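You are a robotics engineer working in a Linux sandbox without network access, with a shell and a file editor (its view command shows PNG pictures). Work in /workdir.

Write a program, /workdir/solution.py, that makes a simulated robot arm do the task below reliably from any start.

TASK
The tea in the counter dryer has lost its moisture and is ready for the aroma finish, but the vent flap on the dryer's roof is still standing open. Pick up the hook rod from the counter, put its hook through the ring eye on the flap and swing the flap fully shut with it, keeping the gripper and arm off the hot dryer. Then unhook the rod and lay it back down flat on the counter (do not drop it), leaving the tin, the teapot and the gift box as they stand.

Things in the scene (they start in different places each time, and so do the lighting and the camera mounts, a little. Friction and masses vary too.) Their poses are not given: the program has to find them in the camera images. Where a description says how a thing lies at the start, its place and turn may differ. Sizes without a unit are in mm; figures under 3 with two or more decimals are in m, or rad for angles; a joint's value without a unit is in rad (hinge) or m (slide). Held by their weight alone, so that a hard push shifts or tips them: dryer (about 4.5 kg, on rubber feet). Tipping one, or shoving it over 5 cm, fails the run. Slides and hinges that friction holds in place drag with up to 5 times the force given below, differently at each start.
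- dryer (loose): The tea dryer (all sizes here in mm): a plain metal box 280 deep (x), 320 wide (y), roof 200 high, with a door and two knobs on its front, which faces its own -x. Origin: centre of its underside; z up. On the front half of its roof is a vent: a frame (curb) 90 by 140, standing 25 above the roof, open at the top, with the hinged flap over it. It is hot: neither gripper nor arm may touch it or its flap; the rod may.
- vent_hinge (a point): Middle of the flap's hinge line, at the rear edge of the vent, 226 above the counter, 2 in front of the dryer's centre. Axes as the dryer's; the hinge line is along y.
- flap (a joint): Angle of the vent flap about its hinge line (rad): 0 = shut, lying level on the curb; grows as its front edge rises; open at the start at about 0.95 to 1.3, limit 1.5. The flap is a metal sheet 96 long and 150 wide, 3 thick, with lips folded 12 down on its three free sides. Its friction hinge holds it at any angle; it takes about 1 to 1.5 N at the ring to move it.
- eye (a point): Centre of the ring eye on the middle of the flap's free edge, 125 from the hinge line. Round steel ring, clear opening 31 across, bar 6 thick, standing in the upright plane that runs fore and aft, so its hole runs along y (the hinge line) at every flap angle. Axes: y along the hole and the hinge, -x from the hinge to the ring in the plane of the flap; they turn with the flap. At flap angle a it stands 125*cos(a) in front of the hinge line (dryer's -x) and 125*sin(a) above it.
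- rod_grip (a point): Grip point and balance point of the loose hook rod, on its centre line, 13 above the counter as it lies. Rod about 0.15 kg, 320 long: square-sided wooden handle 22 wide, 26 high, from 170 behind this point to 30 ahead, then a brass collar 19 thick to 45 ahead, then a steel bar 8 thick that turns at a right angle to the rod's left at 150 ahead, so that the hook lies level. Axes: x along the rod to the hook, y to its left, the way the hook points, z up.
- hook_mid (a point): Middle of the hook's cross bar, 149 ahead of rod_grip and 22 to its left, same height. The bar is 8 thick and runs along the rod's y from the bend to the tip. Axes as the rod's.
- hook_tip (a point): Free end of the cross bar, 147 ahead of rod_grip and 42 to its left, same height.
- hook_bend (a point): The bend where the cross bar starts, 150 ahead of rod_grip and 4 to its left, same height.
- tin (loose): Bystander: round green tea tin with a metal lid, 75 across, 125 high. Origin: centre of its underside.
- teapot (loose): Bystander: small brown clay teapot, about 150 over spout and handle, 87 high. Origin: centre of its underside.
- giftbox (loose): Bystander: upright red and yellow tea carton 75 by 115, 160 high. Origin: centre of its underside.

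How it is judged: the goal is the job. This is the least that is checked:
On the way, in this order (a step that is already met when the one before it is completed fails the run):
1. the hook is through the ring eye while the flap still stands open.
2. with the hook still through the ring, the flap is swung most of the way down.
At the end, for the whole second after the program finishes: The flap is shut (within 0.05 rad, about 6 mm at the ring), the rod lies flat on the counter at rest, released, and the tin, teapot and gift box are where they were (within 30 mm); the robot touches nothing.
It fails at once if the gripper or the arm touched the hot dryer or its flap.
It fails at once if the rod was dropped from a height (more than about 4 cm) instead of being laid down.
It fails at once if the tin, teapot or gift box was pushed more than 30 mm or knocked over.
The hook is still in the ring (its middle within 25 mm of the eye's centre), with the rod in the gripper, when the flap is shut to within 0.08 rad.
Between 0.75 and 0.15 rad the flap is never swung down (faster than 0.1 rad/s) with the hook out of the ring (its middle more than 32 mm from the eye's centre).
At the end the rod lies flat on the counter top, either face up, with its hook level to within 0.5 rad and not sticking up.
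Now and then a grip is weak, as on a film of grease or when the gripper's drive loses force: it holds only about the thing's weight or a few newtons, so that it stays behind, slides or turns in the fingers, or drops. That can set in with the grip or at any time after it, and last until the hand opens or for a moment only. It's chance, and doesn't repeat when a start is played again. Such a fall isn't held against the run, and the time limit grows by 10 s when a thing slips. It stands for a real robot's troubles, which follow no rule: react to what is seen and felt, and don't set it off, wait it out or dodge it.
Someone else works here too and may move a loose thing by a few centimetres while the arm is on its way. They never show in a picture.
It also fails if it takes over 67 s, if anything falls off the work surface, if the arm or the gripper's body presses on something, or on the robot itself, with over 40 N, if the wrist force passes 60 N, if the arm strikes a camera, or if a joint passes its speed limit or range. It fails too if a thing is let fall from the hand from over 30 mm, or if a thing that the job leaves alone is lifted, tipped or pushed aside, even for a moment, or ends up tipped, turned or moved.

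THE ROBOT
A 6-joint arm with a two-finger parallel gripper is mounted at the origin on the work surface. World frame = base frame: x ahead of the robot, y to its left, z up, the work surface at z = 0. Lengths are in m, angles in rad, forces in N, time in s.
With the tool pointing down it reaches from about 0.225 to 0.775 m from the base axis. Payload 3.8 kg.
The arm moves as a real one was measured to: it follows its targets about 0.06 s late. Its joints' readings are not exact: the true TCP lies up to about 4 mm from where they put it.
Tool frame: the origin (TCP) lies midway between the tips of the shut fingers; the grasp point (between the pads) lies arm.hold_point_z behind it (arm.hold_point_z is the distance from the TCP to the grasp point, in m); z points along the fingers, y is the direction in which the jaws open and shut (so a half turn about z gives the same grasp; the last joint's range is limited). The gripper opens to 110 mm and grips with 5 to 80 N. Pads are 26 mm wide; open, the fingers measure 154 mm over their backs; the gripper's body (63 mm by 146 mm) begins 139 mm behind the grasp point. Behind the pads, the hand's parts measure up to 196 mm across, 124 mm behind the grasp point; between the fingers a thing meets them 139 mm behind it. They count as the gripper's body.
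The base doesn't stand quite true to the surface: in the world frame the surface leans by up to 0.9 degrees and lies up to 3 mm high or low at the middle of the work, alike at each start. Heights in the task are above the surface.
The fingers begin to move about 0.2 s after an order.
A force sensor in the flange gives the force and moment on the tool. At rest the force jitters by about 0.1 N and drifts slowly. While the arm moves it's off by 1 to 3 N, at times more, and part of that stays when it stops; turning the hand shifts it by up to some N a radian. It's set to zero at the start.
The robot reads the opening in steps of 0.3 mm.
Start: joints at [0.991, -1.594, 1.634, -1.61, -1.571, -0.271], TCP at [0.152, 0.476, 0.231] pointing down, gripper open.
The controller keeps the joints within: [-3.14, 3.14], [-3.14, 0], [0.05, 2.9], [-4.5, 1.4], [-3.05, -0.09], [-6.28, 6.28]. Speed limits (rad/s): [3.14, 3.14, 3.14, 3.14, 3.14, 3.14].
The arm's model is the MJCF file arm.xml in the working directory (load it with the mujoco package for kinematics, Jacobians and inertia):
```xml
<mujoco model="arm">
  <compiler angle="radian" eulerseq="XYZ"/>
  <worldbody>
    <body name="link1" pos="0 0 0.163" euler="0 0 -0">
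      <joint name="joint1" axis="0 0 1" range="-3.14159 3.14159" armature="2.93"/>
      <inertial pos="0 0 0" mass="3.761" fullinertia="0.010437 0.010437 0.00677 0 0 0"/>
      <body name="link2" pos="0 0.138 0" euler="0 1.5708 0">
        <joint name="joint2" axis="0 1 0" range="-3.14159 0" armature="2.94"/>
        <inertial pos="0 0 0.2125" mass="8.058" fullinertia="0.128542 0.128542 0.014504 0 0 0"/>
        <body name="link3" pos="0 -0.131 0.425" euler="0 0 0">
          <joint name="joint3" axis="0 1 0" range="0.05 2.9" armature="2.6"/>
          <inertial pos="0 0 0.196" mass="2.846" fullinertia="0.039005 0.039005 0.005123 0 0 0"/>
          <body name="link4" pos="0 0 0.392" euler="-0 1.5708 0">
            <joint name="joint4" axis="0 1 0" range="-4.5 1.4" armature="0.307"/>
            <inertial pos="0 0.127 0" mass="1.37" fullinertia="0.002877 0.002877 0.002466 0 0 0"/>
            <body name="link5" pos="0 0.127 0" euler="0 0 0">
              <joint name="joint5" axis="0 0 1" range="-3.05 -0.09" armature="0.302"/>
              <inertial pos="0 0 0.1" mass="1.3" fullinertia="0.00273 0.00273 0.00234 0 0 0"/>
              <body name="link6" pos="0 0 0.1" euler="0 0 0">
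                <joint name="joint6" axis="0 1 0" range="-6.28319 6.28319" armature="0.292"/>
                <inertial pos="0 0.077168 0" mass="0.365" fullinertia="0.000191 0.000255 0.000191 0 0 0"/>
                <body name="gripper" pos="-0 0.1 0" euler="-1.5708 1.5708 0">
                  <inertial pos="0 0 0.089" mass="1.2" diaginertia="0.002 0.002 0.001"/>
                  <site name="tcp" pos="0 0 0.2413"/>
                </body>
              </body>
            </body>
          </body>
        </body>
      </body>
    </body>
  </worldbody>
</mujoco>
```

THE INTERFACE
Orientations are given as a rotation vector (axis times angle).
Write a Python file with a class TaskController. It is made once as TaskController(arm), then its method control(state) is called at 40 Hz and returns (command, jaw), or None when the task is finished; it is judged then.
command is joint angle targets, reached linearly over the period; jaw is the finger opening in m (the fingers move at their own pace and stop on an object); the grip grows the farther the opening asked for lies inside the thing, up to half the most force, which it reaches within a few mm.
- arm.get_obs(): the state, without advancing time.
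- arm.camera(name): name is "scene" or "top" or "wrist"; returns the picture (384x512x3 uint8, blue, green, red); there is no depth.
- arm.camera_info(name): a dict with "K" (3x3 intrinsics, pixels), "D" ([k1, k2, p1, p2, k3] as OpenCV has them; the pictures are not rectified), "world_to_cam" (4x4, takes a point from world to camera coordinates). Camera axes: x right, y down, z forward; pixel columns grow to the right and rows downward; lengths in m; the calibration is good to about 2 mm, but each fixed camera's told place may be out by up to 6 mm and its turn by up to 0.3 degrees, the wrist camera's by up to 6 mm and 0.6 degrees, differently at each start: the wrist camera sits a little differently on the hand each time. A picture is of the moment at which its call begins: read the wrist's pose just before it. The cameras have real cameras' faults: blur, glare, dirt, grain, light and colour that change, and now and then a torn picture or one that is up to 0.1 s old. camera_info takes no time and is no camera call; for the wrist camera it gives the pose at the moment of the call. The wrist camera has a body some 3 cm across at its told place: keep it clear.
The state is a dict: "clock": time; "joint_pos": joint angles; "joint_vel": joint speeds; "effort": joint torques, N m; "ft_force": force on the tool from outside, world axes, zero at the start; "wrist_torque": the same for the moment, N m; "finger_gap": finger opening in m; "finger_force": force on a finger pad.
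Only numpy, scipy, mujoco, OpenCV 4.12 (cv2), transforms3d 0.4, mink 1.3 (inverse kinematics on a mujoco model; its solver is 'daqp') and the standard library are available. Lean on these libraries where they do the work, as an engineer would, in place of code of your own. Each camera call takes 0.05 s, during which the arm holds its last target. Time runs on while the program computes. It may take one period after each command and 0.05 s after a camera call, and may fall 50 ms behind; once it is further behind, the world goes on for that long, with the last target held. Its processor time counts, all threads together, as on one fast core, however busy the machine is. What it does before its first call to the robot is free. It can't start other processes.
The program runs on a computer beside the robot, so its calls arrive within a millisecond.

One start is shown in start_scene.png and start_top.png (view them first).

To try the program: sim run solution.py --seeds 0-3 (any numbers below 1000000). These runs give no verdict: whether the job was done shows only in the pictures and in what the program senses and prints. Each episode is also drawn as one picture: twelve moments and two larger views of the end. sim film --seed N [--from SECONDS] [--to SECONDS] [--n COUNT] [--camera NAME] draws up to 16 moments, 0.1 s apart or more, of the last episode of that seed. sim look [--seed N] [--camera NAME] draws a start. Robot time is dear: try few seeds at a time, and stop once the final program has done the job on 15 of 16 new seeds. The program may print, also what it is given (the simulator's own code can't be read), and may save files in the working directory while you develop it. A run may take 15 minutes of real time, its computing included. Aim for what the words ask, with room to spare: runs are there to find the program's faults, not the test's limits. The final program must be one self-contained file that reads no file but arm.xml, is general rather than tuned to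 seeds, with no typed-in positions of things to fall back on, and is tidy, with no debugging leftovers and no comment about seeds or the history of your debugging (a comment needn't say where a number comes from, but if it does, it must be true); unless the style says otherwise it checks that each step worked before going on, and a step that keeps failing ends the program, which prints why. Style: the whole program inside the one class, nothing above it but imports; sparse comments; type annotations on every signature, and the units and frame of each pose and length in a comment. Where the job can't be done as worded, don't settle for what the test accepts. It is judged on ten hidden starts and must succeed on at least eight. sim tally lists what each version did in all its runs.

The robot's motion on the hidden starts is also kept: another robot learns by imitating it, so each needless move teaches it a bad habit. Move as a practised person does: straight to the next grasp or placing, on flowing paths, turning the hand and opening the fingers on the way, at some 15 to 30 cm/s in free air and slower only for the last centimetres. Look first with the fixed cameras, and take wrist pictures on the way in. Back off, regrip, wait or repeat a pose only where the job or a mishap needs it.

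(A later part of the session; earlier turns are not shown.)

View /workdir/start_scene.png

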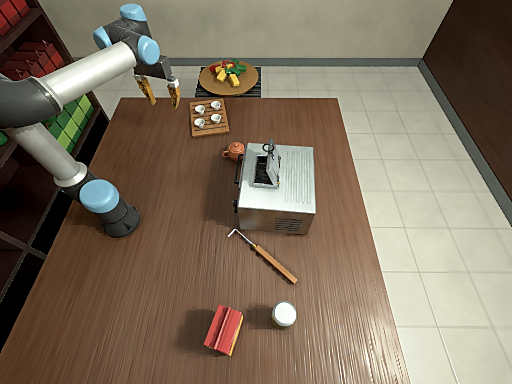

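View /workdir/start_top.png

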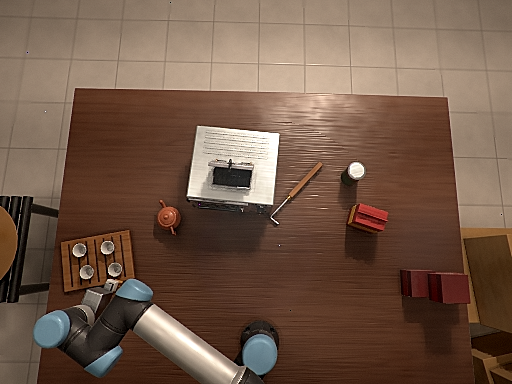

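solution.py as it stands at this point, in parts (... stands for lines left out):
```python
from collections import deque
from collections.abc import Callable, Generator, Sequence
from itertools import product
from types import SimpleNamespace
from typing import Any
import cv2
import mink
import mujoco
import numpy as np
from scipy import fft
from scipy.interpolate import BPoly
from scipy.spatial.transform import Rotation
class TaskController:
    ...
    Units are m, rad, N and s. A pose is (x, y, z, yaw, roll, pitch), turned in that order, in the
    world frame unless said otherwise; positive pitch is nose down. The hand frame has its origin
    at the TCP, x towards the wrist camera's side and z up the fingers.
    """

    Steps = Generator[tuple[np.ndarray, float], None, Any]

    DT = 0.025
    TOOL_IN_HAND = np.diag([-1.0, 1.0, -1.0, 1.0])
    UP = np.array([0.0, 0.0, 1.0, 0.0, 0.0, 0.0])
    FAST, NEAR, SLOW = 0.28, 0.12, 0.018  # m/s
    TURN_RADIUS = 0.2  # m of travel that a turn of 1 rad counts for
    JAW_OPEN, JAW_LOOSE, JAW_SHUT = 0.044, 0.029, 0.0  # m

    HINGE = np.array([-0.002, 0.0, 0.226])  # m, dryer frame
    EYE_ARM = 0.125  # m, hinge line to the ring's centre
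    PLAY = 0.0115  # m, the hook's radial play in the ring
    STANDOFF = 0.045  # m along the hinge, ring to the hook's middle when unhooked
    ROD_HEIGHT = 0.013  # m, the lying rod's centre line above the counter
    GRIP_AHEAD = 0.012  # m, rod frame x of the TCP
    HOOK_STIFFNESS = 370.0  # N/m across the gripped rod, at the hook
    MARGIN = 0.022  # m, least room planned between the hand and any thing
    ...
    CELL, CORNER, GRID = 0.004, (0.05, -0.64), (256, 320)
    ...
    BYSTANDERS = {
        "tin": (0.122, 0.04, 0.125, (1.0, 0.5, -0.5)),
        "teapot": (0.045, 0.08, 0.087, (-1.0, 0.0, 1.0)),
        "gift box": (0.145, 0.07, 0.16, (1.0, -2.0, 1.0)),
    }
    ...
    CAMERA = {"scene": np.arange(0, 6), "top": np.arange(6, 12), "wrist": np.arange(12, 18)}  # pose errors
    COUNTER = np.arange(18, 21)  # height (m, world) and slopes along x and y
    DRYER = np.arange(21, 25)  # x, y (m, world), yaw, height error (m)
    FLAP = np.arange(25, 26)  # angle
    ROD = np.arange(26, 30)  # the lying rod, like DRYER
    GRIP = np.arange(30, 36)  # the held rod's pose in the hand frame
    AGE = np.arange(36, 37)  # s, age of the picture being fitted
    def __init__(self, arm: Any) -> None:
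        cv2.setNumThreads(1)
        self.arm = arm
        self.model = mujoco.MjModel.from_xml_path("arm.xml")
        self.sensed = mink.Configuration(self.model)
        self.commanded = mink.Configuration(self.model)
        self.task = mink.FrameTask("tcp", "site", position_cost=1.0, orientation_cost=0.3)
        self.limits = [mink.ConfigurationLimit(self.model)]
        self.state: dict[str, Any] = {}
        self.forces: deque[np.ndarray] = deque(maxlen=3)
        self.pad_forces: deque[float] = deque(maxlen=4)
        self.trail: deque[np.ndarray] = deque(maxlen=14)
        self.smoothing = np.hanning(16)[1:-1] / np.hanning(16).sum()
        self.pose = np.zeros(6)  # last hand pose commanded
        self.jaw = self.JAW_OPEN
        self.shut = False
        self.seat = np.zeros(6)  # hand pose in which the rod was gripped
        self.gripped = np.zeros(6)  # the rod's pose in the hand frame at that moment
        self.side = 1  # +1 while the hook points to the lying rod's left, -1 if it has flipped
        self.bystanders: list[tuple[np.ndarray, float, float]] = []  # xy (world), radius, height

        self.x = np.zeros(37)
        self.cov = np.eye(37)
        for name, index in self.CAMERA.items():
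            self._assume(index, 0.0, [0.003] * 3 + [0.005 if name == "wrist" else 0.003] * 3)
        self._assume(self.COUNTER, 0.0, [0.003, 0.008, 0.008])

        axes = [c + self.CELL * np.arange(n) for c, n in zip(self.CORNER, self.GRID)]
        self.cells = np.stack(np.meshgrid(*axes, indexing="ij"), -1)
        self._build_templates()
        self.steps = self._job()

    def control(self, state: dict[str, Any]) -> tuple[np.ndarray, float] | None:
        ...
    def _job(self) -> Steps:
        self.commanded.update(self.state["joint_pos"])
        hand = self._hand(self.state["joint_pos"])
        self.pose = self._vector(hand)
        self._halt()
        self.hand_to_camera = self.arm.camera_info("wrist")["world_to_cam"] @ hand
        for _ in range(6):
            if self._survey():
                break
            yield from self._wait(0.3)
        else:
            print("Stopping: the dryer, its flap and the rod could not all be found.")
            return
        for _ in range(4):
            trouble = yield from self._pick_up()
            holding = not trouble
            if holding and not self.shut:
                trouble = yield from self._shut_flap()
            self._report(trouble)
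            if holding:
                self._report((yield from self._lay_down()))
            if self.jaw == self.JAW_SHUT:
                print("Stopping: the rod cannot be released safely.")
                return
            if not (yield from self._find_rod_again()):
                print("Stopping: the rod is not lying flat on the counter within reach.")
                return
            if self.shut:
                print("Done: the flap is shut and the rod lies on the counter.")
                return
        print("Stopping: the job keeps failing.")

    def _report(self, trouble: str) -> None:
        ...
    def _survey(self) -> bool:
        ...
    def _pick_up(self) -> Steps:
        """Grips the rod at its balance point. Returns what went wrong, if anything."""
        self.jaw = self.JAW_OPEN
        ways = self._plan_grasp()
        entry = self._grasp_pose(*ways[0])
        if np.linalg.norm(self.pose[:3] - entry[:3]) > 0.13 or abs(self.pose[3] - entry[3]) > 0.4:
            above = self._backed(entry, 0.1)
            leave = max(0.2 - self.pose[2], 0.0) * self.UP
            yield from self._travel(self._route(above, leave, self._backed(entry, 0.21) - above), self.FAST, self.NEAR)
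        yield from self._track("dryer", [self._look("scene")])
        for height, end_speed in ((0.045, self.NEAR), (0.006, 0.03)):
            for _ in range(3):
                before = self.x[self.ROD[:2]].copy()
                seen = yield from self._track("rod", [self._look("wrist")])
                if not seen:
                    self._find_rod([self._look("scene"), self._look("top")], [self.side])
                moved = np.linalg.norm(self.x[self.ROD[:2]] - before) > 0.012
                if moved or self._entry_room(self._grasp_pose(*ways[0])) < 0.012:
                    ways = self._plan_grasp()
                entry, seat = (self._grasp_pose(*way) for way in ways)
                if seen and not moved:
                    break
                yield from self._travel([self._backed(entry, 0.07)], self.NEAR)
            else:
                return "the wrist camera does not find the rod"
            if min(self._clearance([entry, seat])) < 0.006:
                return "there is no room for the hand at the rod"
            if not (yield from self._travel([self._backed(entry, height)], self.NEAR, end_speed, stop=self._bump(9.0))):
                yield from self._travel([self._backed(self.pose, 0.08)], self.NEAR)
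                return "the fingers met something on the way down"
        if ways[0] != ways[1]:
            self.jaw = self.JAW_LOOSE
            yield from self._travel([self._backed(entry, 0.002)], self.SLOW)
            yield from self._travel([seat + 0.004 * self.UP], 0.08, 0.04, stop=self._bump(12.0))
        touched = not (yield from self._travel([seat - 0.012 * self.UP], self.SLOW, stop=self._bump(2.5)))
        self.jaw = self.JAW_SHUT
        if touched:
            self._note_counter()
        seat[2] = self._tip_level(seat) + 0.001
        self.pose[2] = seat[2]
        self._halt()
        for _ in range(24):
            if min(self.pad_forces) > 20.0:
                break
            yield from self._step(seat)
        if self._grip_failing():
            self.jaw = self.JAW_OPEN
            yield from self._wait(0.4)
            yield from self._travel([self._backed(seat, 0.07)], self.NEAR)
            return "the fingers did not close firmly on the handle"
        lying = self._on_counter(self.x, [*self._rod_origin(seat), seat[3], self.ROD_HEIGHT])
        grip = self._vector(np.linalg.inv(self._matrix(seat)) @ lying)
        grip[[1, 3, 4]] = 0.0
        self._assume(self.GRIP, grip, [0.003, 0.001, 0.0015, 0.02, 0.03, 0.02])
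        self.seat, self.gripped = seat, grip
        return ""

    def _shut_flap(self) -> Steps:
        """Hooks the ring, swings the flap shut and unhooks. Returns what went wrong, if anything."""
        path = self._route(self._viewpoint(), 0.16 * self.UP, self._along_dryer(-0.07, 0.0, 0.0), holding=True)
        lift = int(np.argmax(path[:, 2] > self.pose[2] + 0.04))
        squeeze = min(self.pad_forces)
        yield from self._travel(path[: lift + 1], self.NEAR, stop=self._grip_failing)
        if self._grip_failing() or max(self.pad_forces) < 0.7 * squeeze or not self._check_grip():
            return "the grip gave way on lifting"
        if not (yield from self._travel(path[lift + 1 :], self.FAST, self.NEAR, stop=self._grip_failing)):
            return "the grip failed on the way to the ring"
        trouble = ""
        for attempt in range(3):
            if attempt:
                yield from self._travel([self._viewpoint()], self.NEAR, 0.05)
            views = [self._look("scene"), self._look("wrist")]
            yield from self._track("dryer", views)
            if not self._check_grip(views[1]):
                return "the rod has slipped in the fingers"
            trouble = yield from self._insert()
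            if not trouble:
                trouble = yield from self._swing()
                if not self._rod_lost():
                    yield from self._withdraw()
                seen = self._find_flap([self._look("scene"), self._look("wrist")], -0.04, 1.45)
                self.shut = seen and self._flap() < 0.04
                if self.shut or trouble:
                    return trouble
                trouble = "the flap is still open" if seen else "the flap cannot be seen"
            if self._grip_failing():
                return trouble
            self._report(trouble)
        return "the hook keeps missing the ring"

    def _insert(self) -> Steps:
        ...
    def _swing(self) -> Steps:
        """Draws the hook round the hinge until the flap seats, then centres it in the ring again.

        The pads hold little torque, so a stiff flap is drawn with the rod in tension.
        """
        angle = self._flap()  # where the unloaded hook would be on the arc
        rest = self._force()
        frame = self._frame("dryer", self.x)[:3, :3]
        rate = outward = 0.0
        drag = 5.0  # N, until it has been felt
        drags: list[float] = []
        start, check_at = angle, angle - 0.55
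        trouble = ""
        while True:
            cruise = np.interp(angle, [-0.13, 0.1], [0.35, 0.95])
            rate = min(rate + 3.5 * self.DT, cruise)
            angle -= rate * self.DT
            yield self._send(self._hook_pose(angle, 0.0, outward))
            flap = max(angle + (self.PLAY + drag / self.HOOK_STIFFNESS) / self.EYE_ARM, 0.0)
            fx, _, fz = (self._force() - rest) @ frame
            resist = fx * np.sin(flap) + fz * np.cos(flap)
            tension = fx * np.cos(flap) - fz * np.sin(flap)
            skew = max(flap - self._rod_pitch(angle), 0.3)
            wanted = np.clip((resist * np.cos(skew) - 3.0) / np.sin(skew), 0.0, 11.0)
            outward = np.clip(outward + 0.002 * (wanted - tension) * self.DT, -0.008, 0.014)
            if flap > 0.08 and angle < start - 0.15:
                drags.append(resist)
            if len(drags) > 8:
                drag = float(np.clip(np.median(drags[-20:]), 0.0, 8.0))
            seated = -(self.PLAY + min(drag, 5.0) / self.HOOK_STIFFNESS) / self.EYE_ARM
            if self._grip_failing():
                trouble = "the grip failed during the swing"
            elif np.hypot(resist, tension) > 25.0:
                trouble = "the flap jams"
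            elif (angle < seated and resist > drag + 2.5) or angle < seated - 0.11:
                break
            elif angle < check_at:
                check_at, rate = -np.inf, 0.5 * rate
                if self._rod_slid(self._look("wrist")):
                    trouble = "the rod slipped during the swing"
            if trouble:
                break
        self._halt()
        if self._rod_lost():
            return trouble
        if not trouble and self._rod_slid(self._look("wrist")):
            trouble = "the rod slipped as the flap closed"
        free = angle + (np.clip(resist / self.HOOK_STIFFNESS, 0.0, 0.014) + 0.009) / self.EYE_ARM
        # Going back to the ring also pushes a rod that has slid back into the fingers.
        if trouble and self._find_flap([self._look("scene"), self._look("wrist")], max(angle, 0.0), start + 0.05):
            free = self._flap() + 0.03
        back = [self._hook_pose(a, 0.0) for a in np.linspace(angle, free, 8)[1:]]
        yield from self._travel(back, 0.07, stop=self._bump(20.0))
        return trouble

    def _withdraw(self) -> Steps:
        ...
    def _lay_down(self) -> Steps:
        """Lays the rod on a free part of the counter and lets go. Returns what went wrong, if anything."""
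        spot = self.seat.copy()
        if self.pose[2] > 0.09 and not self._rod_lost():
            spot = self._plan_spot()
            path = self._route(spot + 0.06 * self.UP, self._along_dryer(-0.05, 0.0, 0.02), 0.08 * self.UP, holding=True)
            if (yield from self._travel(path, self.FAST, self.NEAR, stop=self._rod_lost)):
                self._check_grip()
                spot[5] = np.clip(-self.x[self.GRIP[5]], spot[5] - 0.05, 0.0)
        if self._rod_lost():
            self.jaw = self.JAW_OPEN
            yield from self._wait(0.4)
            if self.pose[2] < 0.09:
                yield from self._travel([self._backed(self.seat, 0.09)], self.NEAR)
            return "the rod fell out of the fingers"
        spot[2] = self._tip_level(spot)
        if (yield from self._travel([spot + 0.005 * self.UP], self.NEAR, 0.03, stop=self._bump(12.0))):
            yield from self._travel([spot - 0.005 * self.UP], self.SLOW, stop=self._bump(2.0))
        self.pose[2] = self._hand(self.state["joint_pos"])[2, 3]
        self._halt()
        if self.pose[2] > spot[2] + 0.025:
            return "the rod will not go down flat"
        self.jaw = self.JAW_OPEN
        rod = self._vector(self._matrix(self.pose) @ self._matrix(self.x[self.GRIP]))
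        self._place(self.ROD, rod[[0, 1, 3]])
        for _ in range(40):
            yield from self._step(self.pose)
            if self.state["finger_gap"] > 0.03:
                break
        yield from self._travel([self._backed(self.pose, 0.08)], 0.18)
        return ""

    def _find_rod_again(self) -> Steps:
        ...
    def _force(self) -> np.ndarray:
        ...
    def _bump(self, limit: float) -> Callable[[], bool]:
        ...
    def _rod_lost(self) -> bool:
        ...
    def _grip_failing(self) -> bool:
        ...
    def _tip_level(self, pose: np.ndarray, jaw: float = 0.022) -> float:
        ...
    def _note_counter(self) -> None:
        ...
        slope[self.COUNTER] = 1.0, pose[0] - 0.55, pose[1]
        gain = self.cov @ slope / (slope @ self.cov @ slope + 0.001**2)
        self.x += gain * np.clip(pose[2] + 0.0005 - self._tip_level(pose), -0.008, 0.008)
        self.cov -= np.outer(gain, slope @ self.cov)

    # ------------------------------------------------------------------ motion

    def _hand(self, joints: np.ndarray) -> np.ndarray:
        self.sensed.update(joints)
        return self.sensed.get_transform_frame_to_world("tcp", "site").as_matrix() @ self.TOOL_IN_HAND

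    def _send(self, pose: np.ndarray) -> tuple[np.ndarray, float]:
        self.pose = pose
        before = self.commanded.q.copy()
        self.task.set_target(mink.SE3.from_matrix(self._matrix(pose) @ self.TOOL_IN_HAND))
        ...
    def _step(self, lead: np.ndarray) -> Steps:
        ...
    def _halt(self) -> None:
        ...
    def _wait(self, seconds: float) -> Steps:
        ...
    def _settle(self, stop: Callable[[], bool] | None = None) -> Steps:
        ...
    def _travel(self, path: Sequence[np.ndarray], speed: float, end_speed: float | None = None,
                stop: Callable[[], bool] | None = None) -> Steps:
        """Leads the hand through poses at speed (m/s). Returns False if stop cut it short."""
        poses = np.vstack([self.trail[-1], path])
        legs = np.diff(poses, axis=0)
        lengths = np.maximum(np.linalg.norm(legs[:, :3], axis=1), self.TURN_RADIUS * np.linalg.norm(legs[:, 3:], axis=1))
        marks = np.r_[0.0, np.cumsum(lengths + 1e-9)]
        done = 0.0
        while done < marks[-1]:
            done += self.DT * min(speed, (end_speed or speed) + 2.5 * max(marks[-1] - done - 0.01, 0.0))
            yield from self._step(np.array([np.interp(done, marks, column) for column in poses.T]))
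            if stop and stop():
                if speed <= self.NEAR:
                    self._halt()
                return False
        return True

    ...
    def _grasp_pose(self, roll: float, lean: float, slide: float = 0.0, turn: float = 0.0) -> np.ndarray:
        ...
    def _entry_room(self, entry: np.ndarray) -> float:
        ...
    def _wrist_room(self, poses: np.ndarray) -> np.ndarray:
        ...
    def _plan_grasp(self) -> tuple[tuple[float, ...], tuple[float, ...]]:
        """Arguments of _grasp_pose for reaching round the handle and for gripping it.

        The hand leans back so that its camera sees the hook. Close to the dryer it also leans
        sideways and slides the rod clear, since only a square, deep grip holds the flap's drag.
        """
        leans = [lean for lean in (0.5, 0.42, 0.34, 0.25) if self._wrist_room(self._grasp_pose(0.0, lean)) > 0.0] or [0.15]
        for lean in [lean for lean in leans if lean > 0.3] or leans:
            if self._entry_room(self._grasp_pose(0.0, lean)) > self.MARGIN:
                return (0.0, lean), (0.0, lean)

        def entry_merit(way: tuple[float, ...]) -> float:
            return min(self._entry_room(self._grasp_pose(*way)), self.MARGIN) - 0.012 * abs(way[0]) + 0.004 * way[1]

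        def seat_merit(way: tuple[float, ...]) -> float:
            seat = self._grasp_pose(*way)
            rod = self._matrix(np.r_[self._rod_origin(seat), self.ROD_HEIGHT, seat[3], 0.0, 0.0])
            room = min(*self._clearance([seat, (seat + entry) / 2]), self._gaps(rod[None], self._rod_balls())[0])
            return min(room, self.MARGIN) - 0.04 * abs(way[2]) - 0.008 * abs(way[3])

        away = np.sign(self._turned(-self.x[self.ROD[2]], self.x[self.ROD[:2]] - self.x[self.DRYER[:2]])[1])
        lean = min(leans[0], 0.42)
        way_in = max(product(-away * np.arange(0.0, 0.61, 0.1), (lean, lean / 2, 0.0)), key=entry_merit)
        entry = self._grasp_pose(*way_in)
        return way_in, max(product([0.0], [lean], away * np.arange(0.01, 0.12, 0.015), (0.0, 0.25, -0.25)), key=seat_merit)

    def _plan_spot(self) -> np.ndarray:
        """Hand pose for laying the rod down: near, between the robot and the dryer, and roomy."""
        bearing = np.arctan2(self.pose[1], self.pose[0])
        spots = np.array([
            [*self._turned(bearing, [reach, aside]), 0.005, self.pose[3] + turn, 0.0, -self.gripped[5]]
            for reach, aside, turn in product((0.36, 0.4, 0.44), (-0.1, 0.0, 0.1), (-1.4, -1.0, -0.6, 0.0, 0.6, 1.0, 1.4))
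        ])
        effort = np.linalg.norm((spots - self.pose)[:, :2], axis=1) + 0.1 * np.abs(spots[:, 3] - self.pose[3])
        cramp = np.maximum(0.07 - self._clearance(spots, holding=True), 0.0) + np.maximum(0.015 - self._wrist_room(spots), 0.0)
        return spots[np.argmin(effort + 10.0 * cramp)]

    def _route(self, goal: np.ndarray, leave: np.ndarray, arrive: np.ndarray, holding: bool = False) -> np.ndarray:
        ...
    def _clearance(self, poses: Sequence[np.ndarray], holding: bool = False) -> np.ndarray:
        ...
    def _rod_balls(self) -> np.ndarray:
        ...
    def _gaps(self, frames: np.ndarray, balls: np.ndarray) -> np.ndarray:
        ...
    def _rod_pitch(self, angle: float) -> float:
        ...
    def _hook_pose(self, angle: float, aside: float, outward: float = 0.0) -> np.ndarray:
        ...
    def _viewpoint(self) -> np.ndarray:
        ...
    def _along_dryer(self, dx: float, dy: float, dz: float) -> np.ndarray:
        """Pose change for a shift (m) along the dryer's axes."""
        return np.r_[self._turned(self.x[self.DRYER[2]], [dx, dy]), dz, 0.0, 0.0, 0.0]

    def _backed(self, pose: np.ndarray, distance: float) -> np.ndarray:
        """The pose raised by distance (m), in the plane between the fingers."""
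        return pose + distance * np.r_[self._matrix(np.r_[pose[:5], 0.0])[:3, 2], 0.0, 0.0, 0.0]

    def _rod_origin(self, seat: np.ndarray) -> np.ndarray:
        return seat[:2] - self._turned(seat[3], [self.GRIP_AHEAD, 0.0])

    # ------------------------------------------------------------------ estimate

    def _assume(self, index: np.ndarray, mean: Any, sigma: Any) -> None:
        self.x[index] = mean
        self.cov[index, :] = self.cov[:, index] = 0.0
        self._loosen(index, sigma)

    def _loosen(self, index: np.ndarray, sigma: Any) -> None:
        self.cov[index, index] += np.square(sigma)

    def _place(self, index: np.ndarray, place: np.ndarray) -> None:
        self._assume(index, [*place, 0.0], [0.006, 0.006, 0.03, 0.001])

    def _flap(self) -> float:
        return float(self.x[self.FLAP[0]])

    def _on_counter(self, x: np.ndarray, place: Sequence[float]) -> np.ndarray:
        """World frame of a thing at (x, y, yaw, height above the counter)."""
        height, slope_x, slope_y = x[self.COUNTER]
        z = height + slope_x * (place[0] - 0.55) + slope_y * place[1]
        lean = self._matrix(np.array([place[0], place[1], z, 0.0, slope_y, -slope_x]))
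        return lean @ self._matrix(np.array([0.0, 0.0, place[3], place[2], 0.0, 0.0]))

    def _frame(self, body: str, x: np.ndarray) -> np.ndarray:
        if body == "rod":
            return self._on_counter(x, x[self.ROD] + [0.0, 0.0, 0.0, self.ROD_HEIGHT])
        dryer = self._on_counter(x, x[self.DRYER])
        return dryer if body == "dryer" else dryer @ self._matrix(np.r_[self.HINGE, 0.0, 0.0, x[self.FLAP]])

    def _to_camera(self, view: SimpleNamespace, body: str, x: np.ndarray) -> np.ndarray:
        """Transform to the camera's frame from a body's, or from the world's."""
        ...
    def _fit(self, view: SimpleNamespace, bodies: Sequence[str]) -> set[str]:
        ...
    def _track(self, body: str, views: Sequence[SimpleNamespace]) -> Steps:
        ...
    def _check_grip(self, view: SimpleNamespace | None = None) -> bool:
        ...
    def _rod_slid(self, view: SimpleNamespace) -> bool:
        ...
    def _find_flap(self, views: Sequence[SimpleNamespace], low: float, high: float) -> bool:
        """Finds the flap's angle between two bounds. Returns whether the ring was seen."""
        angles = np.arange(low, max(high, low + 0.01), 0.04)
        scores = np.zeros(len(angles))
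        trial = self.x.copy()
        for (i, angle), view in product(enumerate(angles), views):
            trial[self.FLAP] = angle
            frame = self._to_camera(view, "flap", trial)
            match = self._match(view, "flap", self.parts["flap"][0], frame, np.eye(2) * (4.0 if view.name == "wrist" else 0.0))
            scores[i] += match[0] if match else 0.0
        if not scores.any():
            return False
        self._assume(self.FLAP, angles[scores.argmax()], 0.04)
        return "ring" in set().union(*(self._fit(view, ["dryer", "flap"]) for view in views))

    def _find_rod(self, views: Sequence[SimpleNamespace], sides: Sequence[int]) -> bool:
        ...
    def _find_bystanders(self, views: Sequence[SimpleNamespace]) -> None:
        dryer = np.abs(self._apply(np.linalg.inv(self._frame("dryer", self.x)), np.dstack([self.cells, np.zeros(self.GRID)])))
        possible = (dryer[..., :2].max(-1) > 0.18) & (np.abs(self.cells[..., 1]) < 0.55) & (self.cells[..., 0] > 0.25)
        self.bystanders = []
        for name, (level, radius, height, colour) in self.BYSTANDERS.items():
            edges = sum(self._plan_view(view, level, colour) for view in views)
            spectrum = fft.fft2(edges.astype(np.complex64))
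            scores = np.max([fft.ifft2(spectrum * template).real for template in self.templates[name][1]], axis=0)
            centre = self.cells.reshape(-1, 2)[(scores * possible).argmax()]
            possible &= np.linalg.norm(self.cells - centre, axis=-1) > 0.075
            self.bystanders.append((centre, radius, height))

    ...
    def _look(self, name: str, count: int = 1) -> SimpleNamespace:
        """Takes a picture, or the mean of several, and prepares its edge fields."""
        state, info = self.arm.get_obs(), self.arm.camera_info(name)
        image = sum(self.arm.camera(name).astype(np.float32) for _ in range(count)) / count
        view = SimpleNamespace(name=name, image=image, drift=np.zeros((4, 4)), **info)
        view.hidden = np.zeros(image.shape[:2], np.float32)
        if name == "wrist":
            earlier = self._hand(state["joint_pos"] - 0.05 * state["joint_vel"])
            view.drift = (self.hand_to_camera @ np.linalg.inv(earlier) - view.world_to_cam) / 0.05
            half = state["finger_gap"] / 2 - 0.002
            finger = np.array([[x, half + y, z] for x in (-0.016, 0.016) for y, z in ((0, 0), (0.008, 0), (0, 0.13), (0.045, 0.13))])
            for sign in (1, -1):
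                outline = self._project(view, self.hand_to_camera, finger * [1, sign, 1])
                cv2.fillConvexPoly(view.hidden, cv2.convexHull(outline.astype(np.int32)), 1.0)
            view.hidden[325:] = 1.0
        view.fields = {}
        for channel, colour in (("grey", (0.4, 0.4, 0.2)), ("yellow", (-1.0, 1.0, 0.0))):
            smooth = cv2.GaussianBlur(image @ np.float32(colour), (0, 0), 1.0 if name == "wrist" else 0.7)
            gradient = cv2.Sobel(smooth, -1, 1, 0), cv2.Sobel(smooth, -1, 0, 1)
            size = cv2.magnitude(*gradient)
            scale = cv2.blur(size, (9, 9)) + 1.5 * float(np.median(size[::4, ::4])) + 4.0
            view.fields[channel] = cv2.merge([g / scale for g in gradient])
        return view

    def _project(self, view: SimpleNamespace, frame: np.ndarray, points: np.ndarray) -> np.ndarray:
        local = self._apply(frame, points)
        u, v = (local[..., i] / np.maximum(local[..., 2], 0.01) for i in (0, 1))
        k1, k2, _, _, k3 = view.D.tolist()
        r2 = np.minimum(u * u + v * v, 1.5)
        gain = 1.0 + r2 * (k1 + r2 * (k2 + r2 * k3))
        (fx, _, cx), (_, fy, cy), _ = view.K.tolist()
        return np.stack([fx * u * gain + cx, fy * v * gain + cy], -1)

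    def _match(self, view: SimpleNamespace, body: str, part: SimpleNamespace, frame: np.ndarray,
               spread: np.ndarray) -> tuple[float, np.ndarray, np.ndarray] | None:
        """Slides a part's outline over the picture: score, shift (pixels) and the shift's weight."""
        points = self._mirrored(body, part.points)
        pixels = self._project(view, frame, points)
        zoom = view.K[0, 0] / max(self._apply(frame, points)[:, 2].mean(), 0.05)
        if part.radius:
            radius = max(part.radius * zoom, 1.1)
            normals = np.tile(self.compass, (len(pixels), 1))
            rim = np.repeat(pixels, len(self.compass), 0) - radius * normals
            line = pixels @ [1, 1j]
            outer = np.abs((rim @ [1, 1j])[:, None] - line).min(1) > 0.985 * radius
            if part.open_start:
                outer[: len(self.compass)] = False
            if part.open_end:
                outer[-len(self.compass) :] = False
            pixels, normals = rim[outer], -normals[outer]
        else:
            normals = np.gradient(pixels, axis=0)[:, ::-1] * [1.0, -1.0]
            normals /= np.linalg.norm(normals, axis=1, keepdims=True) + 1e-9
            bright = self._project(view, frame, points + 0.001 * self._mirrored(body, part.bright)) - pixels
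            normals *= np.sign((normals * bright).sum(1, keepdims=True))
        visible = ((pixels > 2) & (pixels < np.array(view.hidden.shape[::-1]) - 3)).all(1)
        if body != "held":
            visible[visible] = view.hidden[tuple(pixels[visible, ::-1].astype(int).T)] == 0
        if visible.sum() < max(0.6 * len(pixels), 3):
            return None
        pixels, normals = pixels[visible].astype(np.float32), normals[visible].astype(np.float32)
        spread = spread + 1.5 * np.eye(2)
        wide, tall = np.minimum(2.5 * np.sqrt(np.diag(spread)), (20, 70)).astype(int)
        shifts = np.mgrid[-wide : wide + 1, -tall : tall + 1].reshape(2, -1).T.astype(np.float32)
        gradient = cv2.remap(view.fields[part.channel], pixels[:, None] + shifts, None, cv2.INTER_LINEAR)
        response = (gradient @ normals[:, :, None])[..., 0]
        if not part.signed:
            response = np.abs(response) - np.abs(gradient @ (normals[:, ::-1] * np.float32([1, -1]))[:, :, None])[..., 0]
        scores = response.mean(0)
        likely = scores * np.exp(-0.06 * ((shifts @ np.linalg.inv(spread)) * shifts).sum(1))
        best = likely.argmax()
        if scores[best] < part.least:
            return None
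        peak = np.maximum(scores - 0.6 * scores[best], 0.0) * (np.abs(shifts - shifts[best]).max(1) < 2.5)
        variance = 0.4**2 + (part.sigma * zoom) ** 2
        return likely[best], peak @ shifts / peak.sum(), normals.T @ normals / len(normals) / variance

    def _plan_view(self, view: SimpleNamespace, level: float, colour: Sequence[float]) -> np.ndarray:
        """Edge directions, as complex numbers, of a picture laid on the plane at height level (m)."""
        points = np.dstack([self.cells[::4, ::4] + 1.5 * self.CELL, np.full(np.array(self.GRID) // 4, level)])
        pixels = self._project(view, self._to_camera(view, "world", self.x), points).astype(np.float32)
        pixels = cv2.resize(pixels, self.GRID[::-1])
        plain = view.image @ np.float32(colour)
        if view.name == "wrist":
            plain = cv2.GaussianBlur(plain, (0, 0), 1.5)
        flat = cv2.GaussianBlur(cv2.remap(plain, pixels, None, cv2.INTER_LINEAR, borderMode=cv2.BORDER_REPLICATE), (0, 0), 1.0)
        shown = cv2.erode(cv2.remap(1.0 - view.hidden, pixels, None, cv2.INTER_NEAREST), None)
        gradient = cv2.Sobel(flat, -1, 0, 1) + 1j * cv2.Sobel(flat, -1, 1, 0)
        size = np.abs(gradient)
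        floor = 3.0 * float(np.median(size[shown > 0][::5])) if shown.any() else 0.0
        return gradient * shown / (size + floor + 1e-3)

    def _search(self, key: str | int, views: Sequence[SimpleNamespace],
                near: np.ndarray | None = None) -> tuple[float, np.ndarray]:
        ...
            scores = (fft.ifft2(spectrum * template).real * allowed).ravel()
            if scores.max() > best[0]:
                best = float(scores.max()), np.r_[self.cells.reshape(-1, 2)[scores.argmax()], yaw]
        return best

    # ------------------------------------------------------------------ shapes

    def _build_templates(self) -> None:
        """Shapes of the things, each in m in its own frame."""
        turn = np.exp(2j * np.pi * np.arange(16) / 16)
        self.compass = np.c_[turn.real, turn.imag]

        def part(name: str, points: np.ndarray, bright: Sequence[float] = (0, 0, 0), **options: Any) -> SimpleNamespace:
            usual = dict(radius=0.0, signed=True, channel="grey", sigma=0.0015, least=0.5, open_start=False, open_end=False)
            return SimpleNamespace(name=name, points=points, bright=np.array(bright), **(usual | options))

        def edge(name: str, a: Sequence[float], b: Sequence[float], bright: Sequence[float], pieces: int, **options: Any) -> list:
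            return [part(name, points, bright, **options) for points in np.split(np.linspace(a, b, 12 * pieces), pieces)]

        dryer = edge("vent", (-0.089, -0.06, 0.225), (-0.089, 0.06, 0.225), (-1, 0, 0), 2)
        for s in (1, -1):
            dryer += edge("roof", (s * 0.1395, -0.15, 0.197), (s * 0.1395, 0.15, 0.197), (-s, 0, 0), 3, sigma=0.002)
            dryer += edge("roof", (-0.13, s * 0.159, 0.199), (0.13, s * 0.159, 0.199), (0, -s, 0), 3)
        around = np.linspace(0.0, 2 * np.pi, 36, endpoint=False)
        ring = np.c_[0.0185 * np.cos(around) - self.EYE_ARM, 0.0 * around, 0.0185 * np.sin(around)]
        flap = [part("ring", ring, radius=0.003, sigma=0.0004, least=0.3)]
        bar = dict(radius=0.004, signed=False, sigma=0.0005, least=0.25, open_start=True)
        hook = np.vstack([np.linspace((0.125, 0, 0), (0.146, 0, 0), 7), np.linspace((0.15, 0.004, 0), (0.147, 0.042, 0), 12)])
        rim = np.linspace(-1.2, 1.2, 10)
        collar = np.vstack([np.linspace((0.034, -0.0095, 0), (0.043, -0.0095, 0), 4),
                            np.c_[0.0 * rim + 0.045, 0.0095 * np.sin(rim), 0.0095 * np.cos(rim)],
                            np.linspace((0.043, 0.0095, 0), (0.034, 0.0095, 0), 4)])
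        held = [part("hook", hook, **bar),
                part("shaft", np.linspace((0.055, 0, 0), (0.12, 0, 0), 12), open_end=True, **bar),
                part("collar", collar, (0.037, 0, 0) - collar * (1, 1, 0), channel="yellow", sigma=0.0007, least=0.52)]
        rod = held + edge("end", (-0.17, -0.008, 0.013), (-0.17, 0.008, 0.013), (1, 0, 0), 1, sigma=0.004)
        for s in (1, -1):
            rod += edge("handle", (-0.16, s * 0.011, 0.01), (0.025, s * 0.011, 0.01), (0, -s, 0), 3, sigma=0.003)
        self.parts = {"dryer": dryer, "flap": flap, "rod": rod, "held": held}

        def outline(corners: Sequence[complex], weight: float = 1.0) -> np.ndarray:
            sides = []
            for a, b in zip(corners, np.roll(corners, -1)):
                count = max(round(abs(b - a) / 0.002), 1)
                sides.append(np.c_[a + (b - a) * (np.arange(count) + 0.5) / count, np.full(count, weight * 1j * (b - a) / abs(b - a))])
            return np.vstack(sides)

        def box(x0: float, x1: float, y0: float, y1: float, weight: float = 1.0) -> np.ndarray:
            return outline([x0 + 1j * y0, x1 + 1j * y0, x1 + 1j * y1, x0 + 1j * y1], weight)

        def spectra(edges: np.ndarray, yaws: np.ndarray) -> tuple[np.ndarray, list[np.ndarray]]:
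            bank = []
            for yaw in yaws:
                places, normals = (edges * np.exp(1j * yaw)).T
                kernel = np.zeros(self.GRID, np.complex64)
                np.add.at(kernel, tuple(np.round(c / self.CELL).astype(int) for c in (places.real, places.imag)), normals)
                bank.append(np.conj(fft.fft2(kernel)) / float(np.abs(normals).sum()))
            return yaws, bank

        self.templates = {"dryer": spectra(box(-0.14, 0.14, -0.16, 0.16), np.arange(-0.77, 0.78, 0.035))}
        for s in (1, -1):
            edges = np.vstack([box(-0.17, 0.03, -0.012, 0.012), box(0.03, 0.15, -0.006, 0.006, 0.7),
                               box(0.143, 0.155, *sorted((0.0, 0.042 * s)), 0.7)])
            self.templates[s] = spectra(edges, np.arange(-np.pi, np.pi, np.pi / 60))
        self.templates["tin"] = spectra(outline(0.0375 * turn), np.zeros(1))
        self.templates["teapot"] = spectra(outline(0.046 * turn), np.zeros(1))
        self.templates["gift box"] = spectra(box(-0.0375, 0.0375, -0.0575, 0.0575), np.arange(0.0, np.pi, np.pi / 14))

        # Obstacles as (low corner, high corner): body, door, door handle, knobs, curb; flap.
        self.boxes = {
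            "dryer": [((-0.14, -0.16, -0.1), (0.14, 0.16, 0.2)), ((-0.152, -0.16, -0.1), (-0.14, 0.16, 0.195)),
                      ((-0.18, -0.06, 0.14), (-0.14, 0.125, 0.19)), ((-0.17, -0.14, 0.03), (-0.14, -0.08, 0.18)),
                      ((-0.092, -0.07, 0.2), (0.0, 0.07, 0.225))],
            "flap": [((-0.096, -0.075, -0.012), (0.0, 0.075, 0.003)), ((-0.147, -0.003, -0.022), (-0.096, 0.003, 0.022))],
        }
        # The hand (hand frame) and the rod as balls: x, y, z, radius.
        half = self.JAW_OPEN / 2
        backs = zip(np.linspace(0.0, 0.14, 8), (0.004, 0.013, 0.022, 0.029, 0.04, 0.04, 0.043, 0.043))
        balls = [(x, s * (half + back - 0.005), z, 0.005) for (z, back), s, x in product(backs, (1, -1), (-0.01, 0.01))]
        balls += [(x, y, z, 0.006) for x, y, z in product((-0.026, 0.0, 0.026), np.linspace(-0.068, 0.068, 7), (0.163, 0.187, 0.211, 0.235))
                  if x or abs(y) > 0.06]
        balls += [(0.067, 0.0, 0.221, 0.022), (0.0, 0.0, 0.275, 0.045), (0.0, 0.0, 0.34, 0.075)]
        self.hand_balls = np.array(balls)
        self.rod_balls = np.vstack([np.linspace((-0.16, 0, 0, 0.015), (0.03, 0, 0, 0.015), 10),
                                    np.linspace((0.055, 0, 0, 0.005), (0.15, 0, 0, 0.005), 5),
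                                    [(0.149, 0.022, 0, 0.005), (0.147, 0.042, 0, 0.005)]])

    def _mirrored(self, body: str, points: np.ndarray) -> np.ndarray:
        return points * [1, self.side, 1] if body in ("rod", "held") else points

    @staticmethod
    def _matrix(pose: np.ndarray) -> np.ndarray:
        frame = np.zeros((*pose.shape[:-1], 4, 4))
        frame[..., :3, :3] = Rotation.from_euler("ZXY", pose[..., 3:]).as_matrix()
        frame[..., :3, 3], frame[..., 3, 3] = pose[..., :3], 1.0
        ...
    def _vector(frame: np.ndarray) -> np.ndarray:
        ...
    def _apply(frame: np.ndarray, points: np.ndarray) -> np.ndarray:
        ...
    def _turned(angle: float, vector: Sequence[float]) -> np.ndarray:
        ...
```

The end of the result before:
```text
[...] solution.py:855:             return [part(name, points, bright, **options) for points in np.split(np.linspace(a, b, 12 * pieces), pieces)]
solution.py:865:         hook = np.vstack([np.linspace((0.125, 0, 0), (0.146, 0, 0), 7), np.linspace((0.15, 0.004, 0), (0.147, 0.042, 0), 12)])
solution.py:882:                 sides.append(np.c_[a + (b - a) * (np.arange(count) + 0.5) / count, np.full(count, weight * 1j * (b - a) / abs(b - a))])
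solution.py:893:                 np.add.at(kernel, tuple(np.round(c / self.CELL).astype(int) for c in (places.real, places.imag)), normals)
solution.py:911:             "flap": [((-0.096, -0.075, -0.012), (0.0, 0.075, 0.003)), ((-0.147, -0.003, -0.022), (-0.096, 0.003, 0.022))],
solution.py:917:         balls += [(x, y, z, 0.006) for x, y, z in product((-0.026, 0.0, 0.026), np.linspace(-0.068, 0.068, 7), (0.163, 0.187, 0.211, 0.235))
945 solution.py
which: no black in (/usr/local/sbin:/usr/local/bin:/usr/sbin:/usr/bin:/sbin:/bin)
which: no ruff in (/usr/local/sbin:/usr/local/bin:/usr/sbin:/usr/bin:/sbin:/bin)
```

```bash
cd /workdir; python - <<'E'
s=open('solution.py').read()
def rep(a,b):
    global s
    assert s.count(a)==1,(s.count(a),a);s=s.replace(a,b)
rep("    DT = 0.025\n","    DT = 0.025  # s\n")
rep("1.0, 0.0, 0.0, 0.0])\n    FAST","1.0, 0.0, 0.0, 0.0])  # pose change for a rise of 1 m\n    FAST")
rep("deque(maxlen=14)\n","deque(maxlen=14)  # latest leading poses of the hand\n")
rep("        self.jaw = self.JAW_OPEN\n        self.shut","        self.hand_to_camera = np.eye(4)  # m, hand frame to the wrist camera's\n        self.jaw = self.JAW_OPEN\n        self.shut")
rep("# xy (world), radius, height","# m: xy (world), radius, height")
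rep("            if self.jaw == self.JAW_SHUT:\n","            if self.state[\"finger_gap\"] < 0.03:\n")
rep("""            yield from self._wait(0.4)
            if self.pose[2] < 0.09:""","""            yield from self._wait(0.6)
            if self.pose[2] < 0.09:""")
rep("""            if self.state["finger_gap"] > 0.03:
                break
""","""            if self.state["finger_gap"] > 0.03:
                break
        else:
            return "the fingers do not open"
""")
rep('''"""Grips the rod at its balance point. Returns what went wrong, if anything."""''','''"""Brings the fingers round the handle and grips it. Returns what went wrong, if anything."""''')
rep("""        for height, end_speed in ((0.045, self.NEAR), (0.006, 0.03)):
""","""        for height, end_speed in ((0.045, self.NEAR), (0.006, 0.03)):  # m above the entry pose, m/s
""")
rep("""stop=self._bump(12.0))
        touched =""","""stop=self._bump(12.0))
        return (yield from self._close_on_rod(seat))

    def _close_on_rod(self, seat: np.ndarray) -> Steps:
        \"\"\"Feels for the counter and grips just above it. Returns what went wrong, if anything.\"\"\"
        touched =""")
rep("        trouble = \"\"\n        for attempt in range(3):","        for attempt in range(3):")
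rep("        rate = outward = 0.0\n","        rate = outward = 0.0  # rad/s, and m beyond the ring's arc\n")
rep("            fx, _, fz = (self._force() - rest) @ frame\n","            fx, _, fz = (self._force() - rest) @ frame  # N, dryer frame\n")
rep("""        lengths = np.maximum(np.linalg.norm(legs[:, :3], axis=1), self.TURN_RADIUS * np.linalg.norm(legs[:, 3:], axis=1))
        marks = np.r_[0.0, np.cumsum(lengths + 1e-9)]
""","""        shifts, turns = np.linalg.norm(legs[:, :3], axis=1), np.linalg.norm(legs[:, 3:], axis=1)
        marks = np.r_[0.0, np.cumsum(np.maximum(shifts, self.TURN_RADIUS * turns) + 1e-9)]  # m along the path
""")
rep("""        leans = [lean for lean in (0.5, 0.42, 0.34, 0.25) if self._wrist_room(self._grasp_pose(0.0, lean)) > 0.0] or [0.15]
""","""        leans = [lean for lean in (0.5, 0.42, 0.34, 0.25) if self._wrist_room(self._grasp_pose(0.0, lean)) > 0.0]
        leans = leans or [0.15]
""")
rep("""        return way_in, max(product([0.0], [lean], away * np.arange(0.01, 0.12, 0.015), (0.0, 0.25, -0.25)), key=seat_merit)
""","""        seats = product([0.0], [lean], away * np.arange(0.01, 0.12, 0.015), (0.0, 0.25, -0.25))
        return way_in, max(seats, key=seat_merit)
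""")
rep("""        spots = np.array([
""","""        turns = (-1.4, -1.0, -0.6, 0.0, 0.6, 1.0, 1.4)
        spots = np.array([
""")
rep("(-0.1, 0.0, 0.1), (-1.4, -1.0, -0.6, 0.0, 0.6, 1.0, 1.4))","(-0.1, 0.0, 0.1), turns)  # m from the base")
rep("0.0) + np.maximum(0.015 - self._wrist_room(spots), 0.0)","0.0)\n        cramp += np.maximum(0.015 - self._wrist_room(spots), 0.0)")
rep("""            match = self._match(view, "flap", self.parts["flap"][0], frame, np.eye(2) * (4.0 if view.name == "wrist" else 0.0))
""","""            spread = np.eye(2) * (4.0 if view.name == "wrist" else 0.0)
            match = self._match(view, "flap", self.parts["flap"][0], frame, spread)
""")
rep("""        dryer = np.abs(self._apply(np.linalg.inv(self._frame("dryer", self.x)), np.dstack([self.cells, np.zeros(self.GRID)])))
""","""        ground = np.dstack([self.cells, np.zeros(self.GRID)])  # m, world
        dryer = np.abs(self._apply(np.linalg.inv(self._frame("dryer", self.x)), ground))  # m, dryer frame
""")
rep("""            finger = np.array([[x, half + y, z] for x in (-0.016, 0.016) for y, z in ((0, 0), (0.008, 0), (0, 0.13), (0.045, 0.13))])
""","""            profile = ((0.0, 0.0), (0.008, 0.0), (0.0, 0.13), (0.045, 0.13))
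            finger = np.array([[x, half + y, z] for x in (-0.016, 0.016) for y, z in profile])  # m, hand frame
""")
rep("""            response = np.abs(response) - np.abs(gradient @ (normals[:, ::-1] * np.float32([1, -1]))[:, :, None])[..., 0]
""","""            tangents = normals[:, ::-1] * np.float32([1, -1])
            response = np.abs(response) - np.abs(gradient @ tangents[:, :, None])[..., 0]
""")
rep("""        flat = cv2.GaussianBlur(cv2.remap(plain, pixels, None, cv2.INTER_LINEAR, borderMode=cv2.BORDER_REPLICATE), (0, 0), 1.0)
""","""        flat = cv2.remap(plain, pixels, None, cv2.INTER_LINEAR, borderMode=cv2.BORDER_REPLICATE)
        flat = cv2.GaussianBlur(flat, (0, 0), 1.0)
""")
rep("sigma=0.0015, least=0.5, open_start","sigma=0.0015, least=0.5,\n                         open_start")
rep("pieces: int, **options: Any) -> list:\n            return [part(name, points, bright, **options) for points in np.split(np.linspace(a, b, 12 * pieces), pieces)]",
    "pieces: int,\n                 **options: Any) -> list[SimpleNamespace]:\n            stretches = np.split(np.linspace(a, b, 12 * pieces), pieces)\n            return [part(name, points, bright, **options) for points in stretches]")
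rep("(0.146, 0, 0), 7), np.linspace","(0.146, 0, 0), 7),\n                          np.linspace")
rep("""                sides.append(np.c_[a + (b - a) * (np.arange(count) + 0.5) / count, np.full(count, weight * 1j * (b - a) / abs(b - a))])
""","""                inward = weight * 1j * (b - a) / abs(b - a)
                sides.append(np.c_[a + (b - a) * (np.arange(count) + 0.5) / count, np.full(count, inward)])
""")
rep("""                np.add.at(kernel, tuple(np.round(c / self.CELL).astype(int) for c in (places.real, places.imag)), normals)
""","""                cells = tuple(np.round(c / self.CELL).astype(int) for c in (places.real, places.imag))
                np.add.at(kernel, cells, normals)
""")
rep("(0.0, 0.075, 0.003)), ((-0.147","(0.0, 0.075, 0.003)),\n                     ((-0.147")
rep("""        balls += [(x, y, z, 0.006) for x, y, z in product((-0.026, 0.0, 0.026), np.linspace(-0.068, 0.068, 7), (0.163, 0.187, 0.211, 0.235))
                  if x or abs(y) > 0.06]
""","""        body = product((-0.026, 0.0, 0.026), np.linspace(-0.068, 0.068, 7), (0.163, 0.187, 0.211, 0.235))
        balls += [(x, y, z, 0.006) for x, y, z in body if x or abs(y) > 0.06]
""")
# one builder per kind of shape
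rep("        self._build_templates()\n","        self._build_parts()\n        self._build_templates()\n        self._build_solids()\n")
rep('''    def _build_templates(self) -> None:
        """Shapes of the things, each in m in its own frame."""''','''    def _build_parts(self) -> None:
        """Edges and round bars that are matched in the pictures, in m in each body's own frame."""''')
rep('''"held": held}

''','''"held": held}

    def _build_templates(self) -> None:
        """Spectra of the things' plan outlines (x + iy in m, own frame) at every yaw searched."""

''')
rep("outline(0.0375 * turn)","outline(0.0375 * self.compass @ [1, 1j])");rep("outline(0.046 * turn)","outline(0.046 * self.compass @ [1, 1j])")
rep('''        # Obstacles as (low corner''','''    def _build_solids(self) -> None:
        """Shapes for keeping clear, in m in each body's own frame."""
        # Boxes as (low corner''')
rep("knobs, curb; flap.","knobs, curb; flap, ring.")
rep("# The hand (hand frame) and the rod as balls: x, y, z, radius.","# Balls as (x, y, z, radius): fingers, gripper body, camera, wrist; rod.")
rep("    def _rod_origin(self, seat: np.ndarray) -> np.ndarray:\n","    def _rod_origin(self, seat: np.ndarray) -> np.ndarray:\n        \"\"\"Where (xy in m, world) the rod's balance point lies when gripped in a hand pose.\"\"\"\n")
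rep("    def _hand(self, joints: np.ndarray) -> np.ndarray:\n","    def _hand(self, joints: np.ndarray) -> np.ndarray:\n        \"\"\"The hand frame in the world (m).\"\"\"\n")
rep("    def _frame(self, body: str, x: np.ndarray) -> np.ndarray:\n","    def _frame(self, body: str, x: np.ndarray) -> np.ndarray:\n        \"\"\"World frame (m) of the lying rod, the dryer or the flap.\"\"\"\n")
rep("    def _place(self, index: np.ndarray, place: np.ndarray) -> None:\n","    def _place(self, index: np.ndarray, place: np.ndarray) -> None:\n        \"\"\"Starts a thing's estimate afresh at x, y (m, world) and yaw.\"\"\"\n")
rep("points: np.ndarray) -> np.ndarray:\n        local =","points: np.ndarray) -> np.ndarray:\n        \"\"\"Pixels of points (m) that frame takes to the camera's frame.\"\"\"\n        local =")
open('solution.py','w').write(s)
E
awk 'length>120{print FNR": "$0}' solution.py; OMP_NUM_THREADS=1 python off.py | cut -d' ' -f1,2 | tr '\n' ' '; echo; sim run solution.py --seeds 100-107
```

```text
0 True 1 True 2 True 3 True 4 True 5 True 6 True 7 True 8 True 9 True 10 True 11 True 12 True 13 True 14 True 15 True 16 True 17 True 18 True 19 True 
seed 100: ran (17.49 s, 0.14 s of it while the program computed)
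  peaks (forces smoothed over 0.04 s; joint_speed as a share of its limit): {'wrist_N': 10.5, 'joint_speed': 0.7}
  printed:
    Done: the flap is shut and the rod lies on the counter.
seed 101: ran (16.85 s, 0.15 s of it while the program computed)
  peaks (forces smoothed over 0.04 s; joint_speed as a share of its limit): {'wrist_N': 15.18, 'joint_speed': 0.66}
  printed:
    Done: the flap is shut and the rod lies on the counter.
seed 102: ran (18.28 s, 0.16 s of it while the program computed)
  peaks (forces smoothed over 0.04 s; joint_speed as a share of its limit): {'wrist_N': 9.04, 'joint_speed': 0.7}; upsets: ['rod was moved 26 mm at 1.8 s']
  printed:
    Done: the flap is shut and the rod lies on the counter.
seed 103: ran (17.4 s, 0.15 s of it while the program computed)
  peaks (forces smoothed over 0.04 s; joint_speed as a share of its limit): {'wrist_N': 6.35, 'joint_speed': 0.47}; upsets: ['rod was moved 18 mm at 2.3 s']
  printed:
    Done: the flap is shut and the rod lies on the counter.
seed 104: ran (16.97 s, 0.14 s of it while the program computed)
  peaks (forces smoothed over 0.04 s; joint_speed as a share of its limit): {'wrist_N': 10.68, 'joint_speed': 0.38}
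  printed:
    Done: the flap is shut and the rod lies on the counter.
seed 105: ran (17.55 s, 0.15 s of it while the program computed)
  peaks (forces smoothed over 0.04 s; joint_speed as a share of its limit): {'wrist_N': 11.14, 'joint_speed': 0.76}; upsets: ['rod was moved 29 mm at 2.5 s']
  printed:
    Done: the flap is shut and the rod lies on the counter.
seed 106: ran (17.62 s, 0.14 s of it while the program computed)
  peaks (forces smoothed over 0.04 s; joint_speed as a share of its limit): {'wrist_N': 8.09, 'joint_speed': 0.45}
  printed:
    Done: the flap is shut and the rod lies on the counter.
seed 107: ran (19.57 s, 0.15 s of it while the program computed)
  peaks (forces smoothed over 0.04 s; joint_speed as a share of its limit): {'wrist_N': 10.78, 'joint_speed': 0.57}
  printed:
    Done: the flap is shut and the rod lies on the counter.
seed 100 drawn, picture: /workdir/pics/film_55_100.png
seed 101 drawn, picture: /workdir/pics/film_55_101.png
seed 102 drawn, picture: /workdir/pics/film_55_102.png
seed 103 drawn, picture: /workdir/pics/film_55_103.png
seed 104 drawn, picture: /workdir/pics/film_55_104.png
seed 105 drawn, picture: /workdir/pics/film_55_105.png
seed 106 drawn, picture: /workdir/pics/film_55_106.png
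seed 107 drawn, picture: /workdir/pics/film_55_107.png
8 run
```

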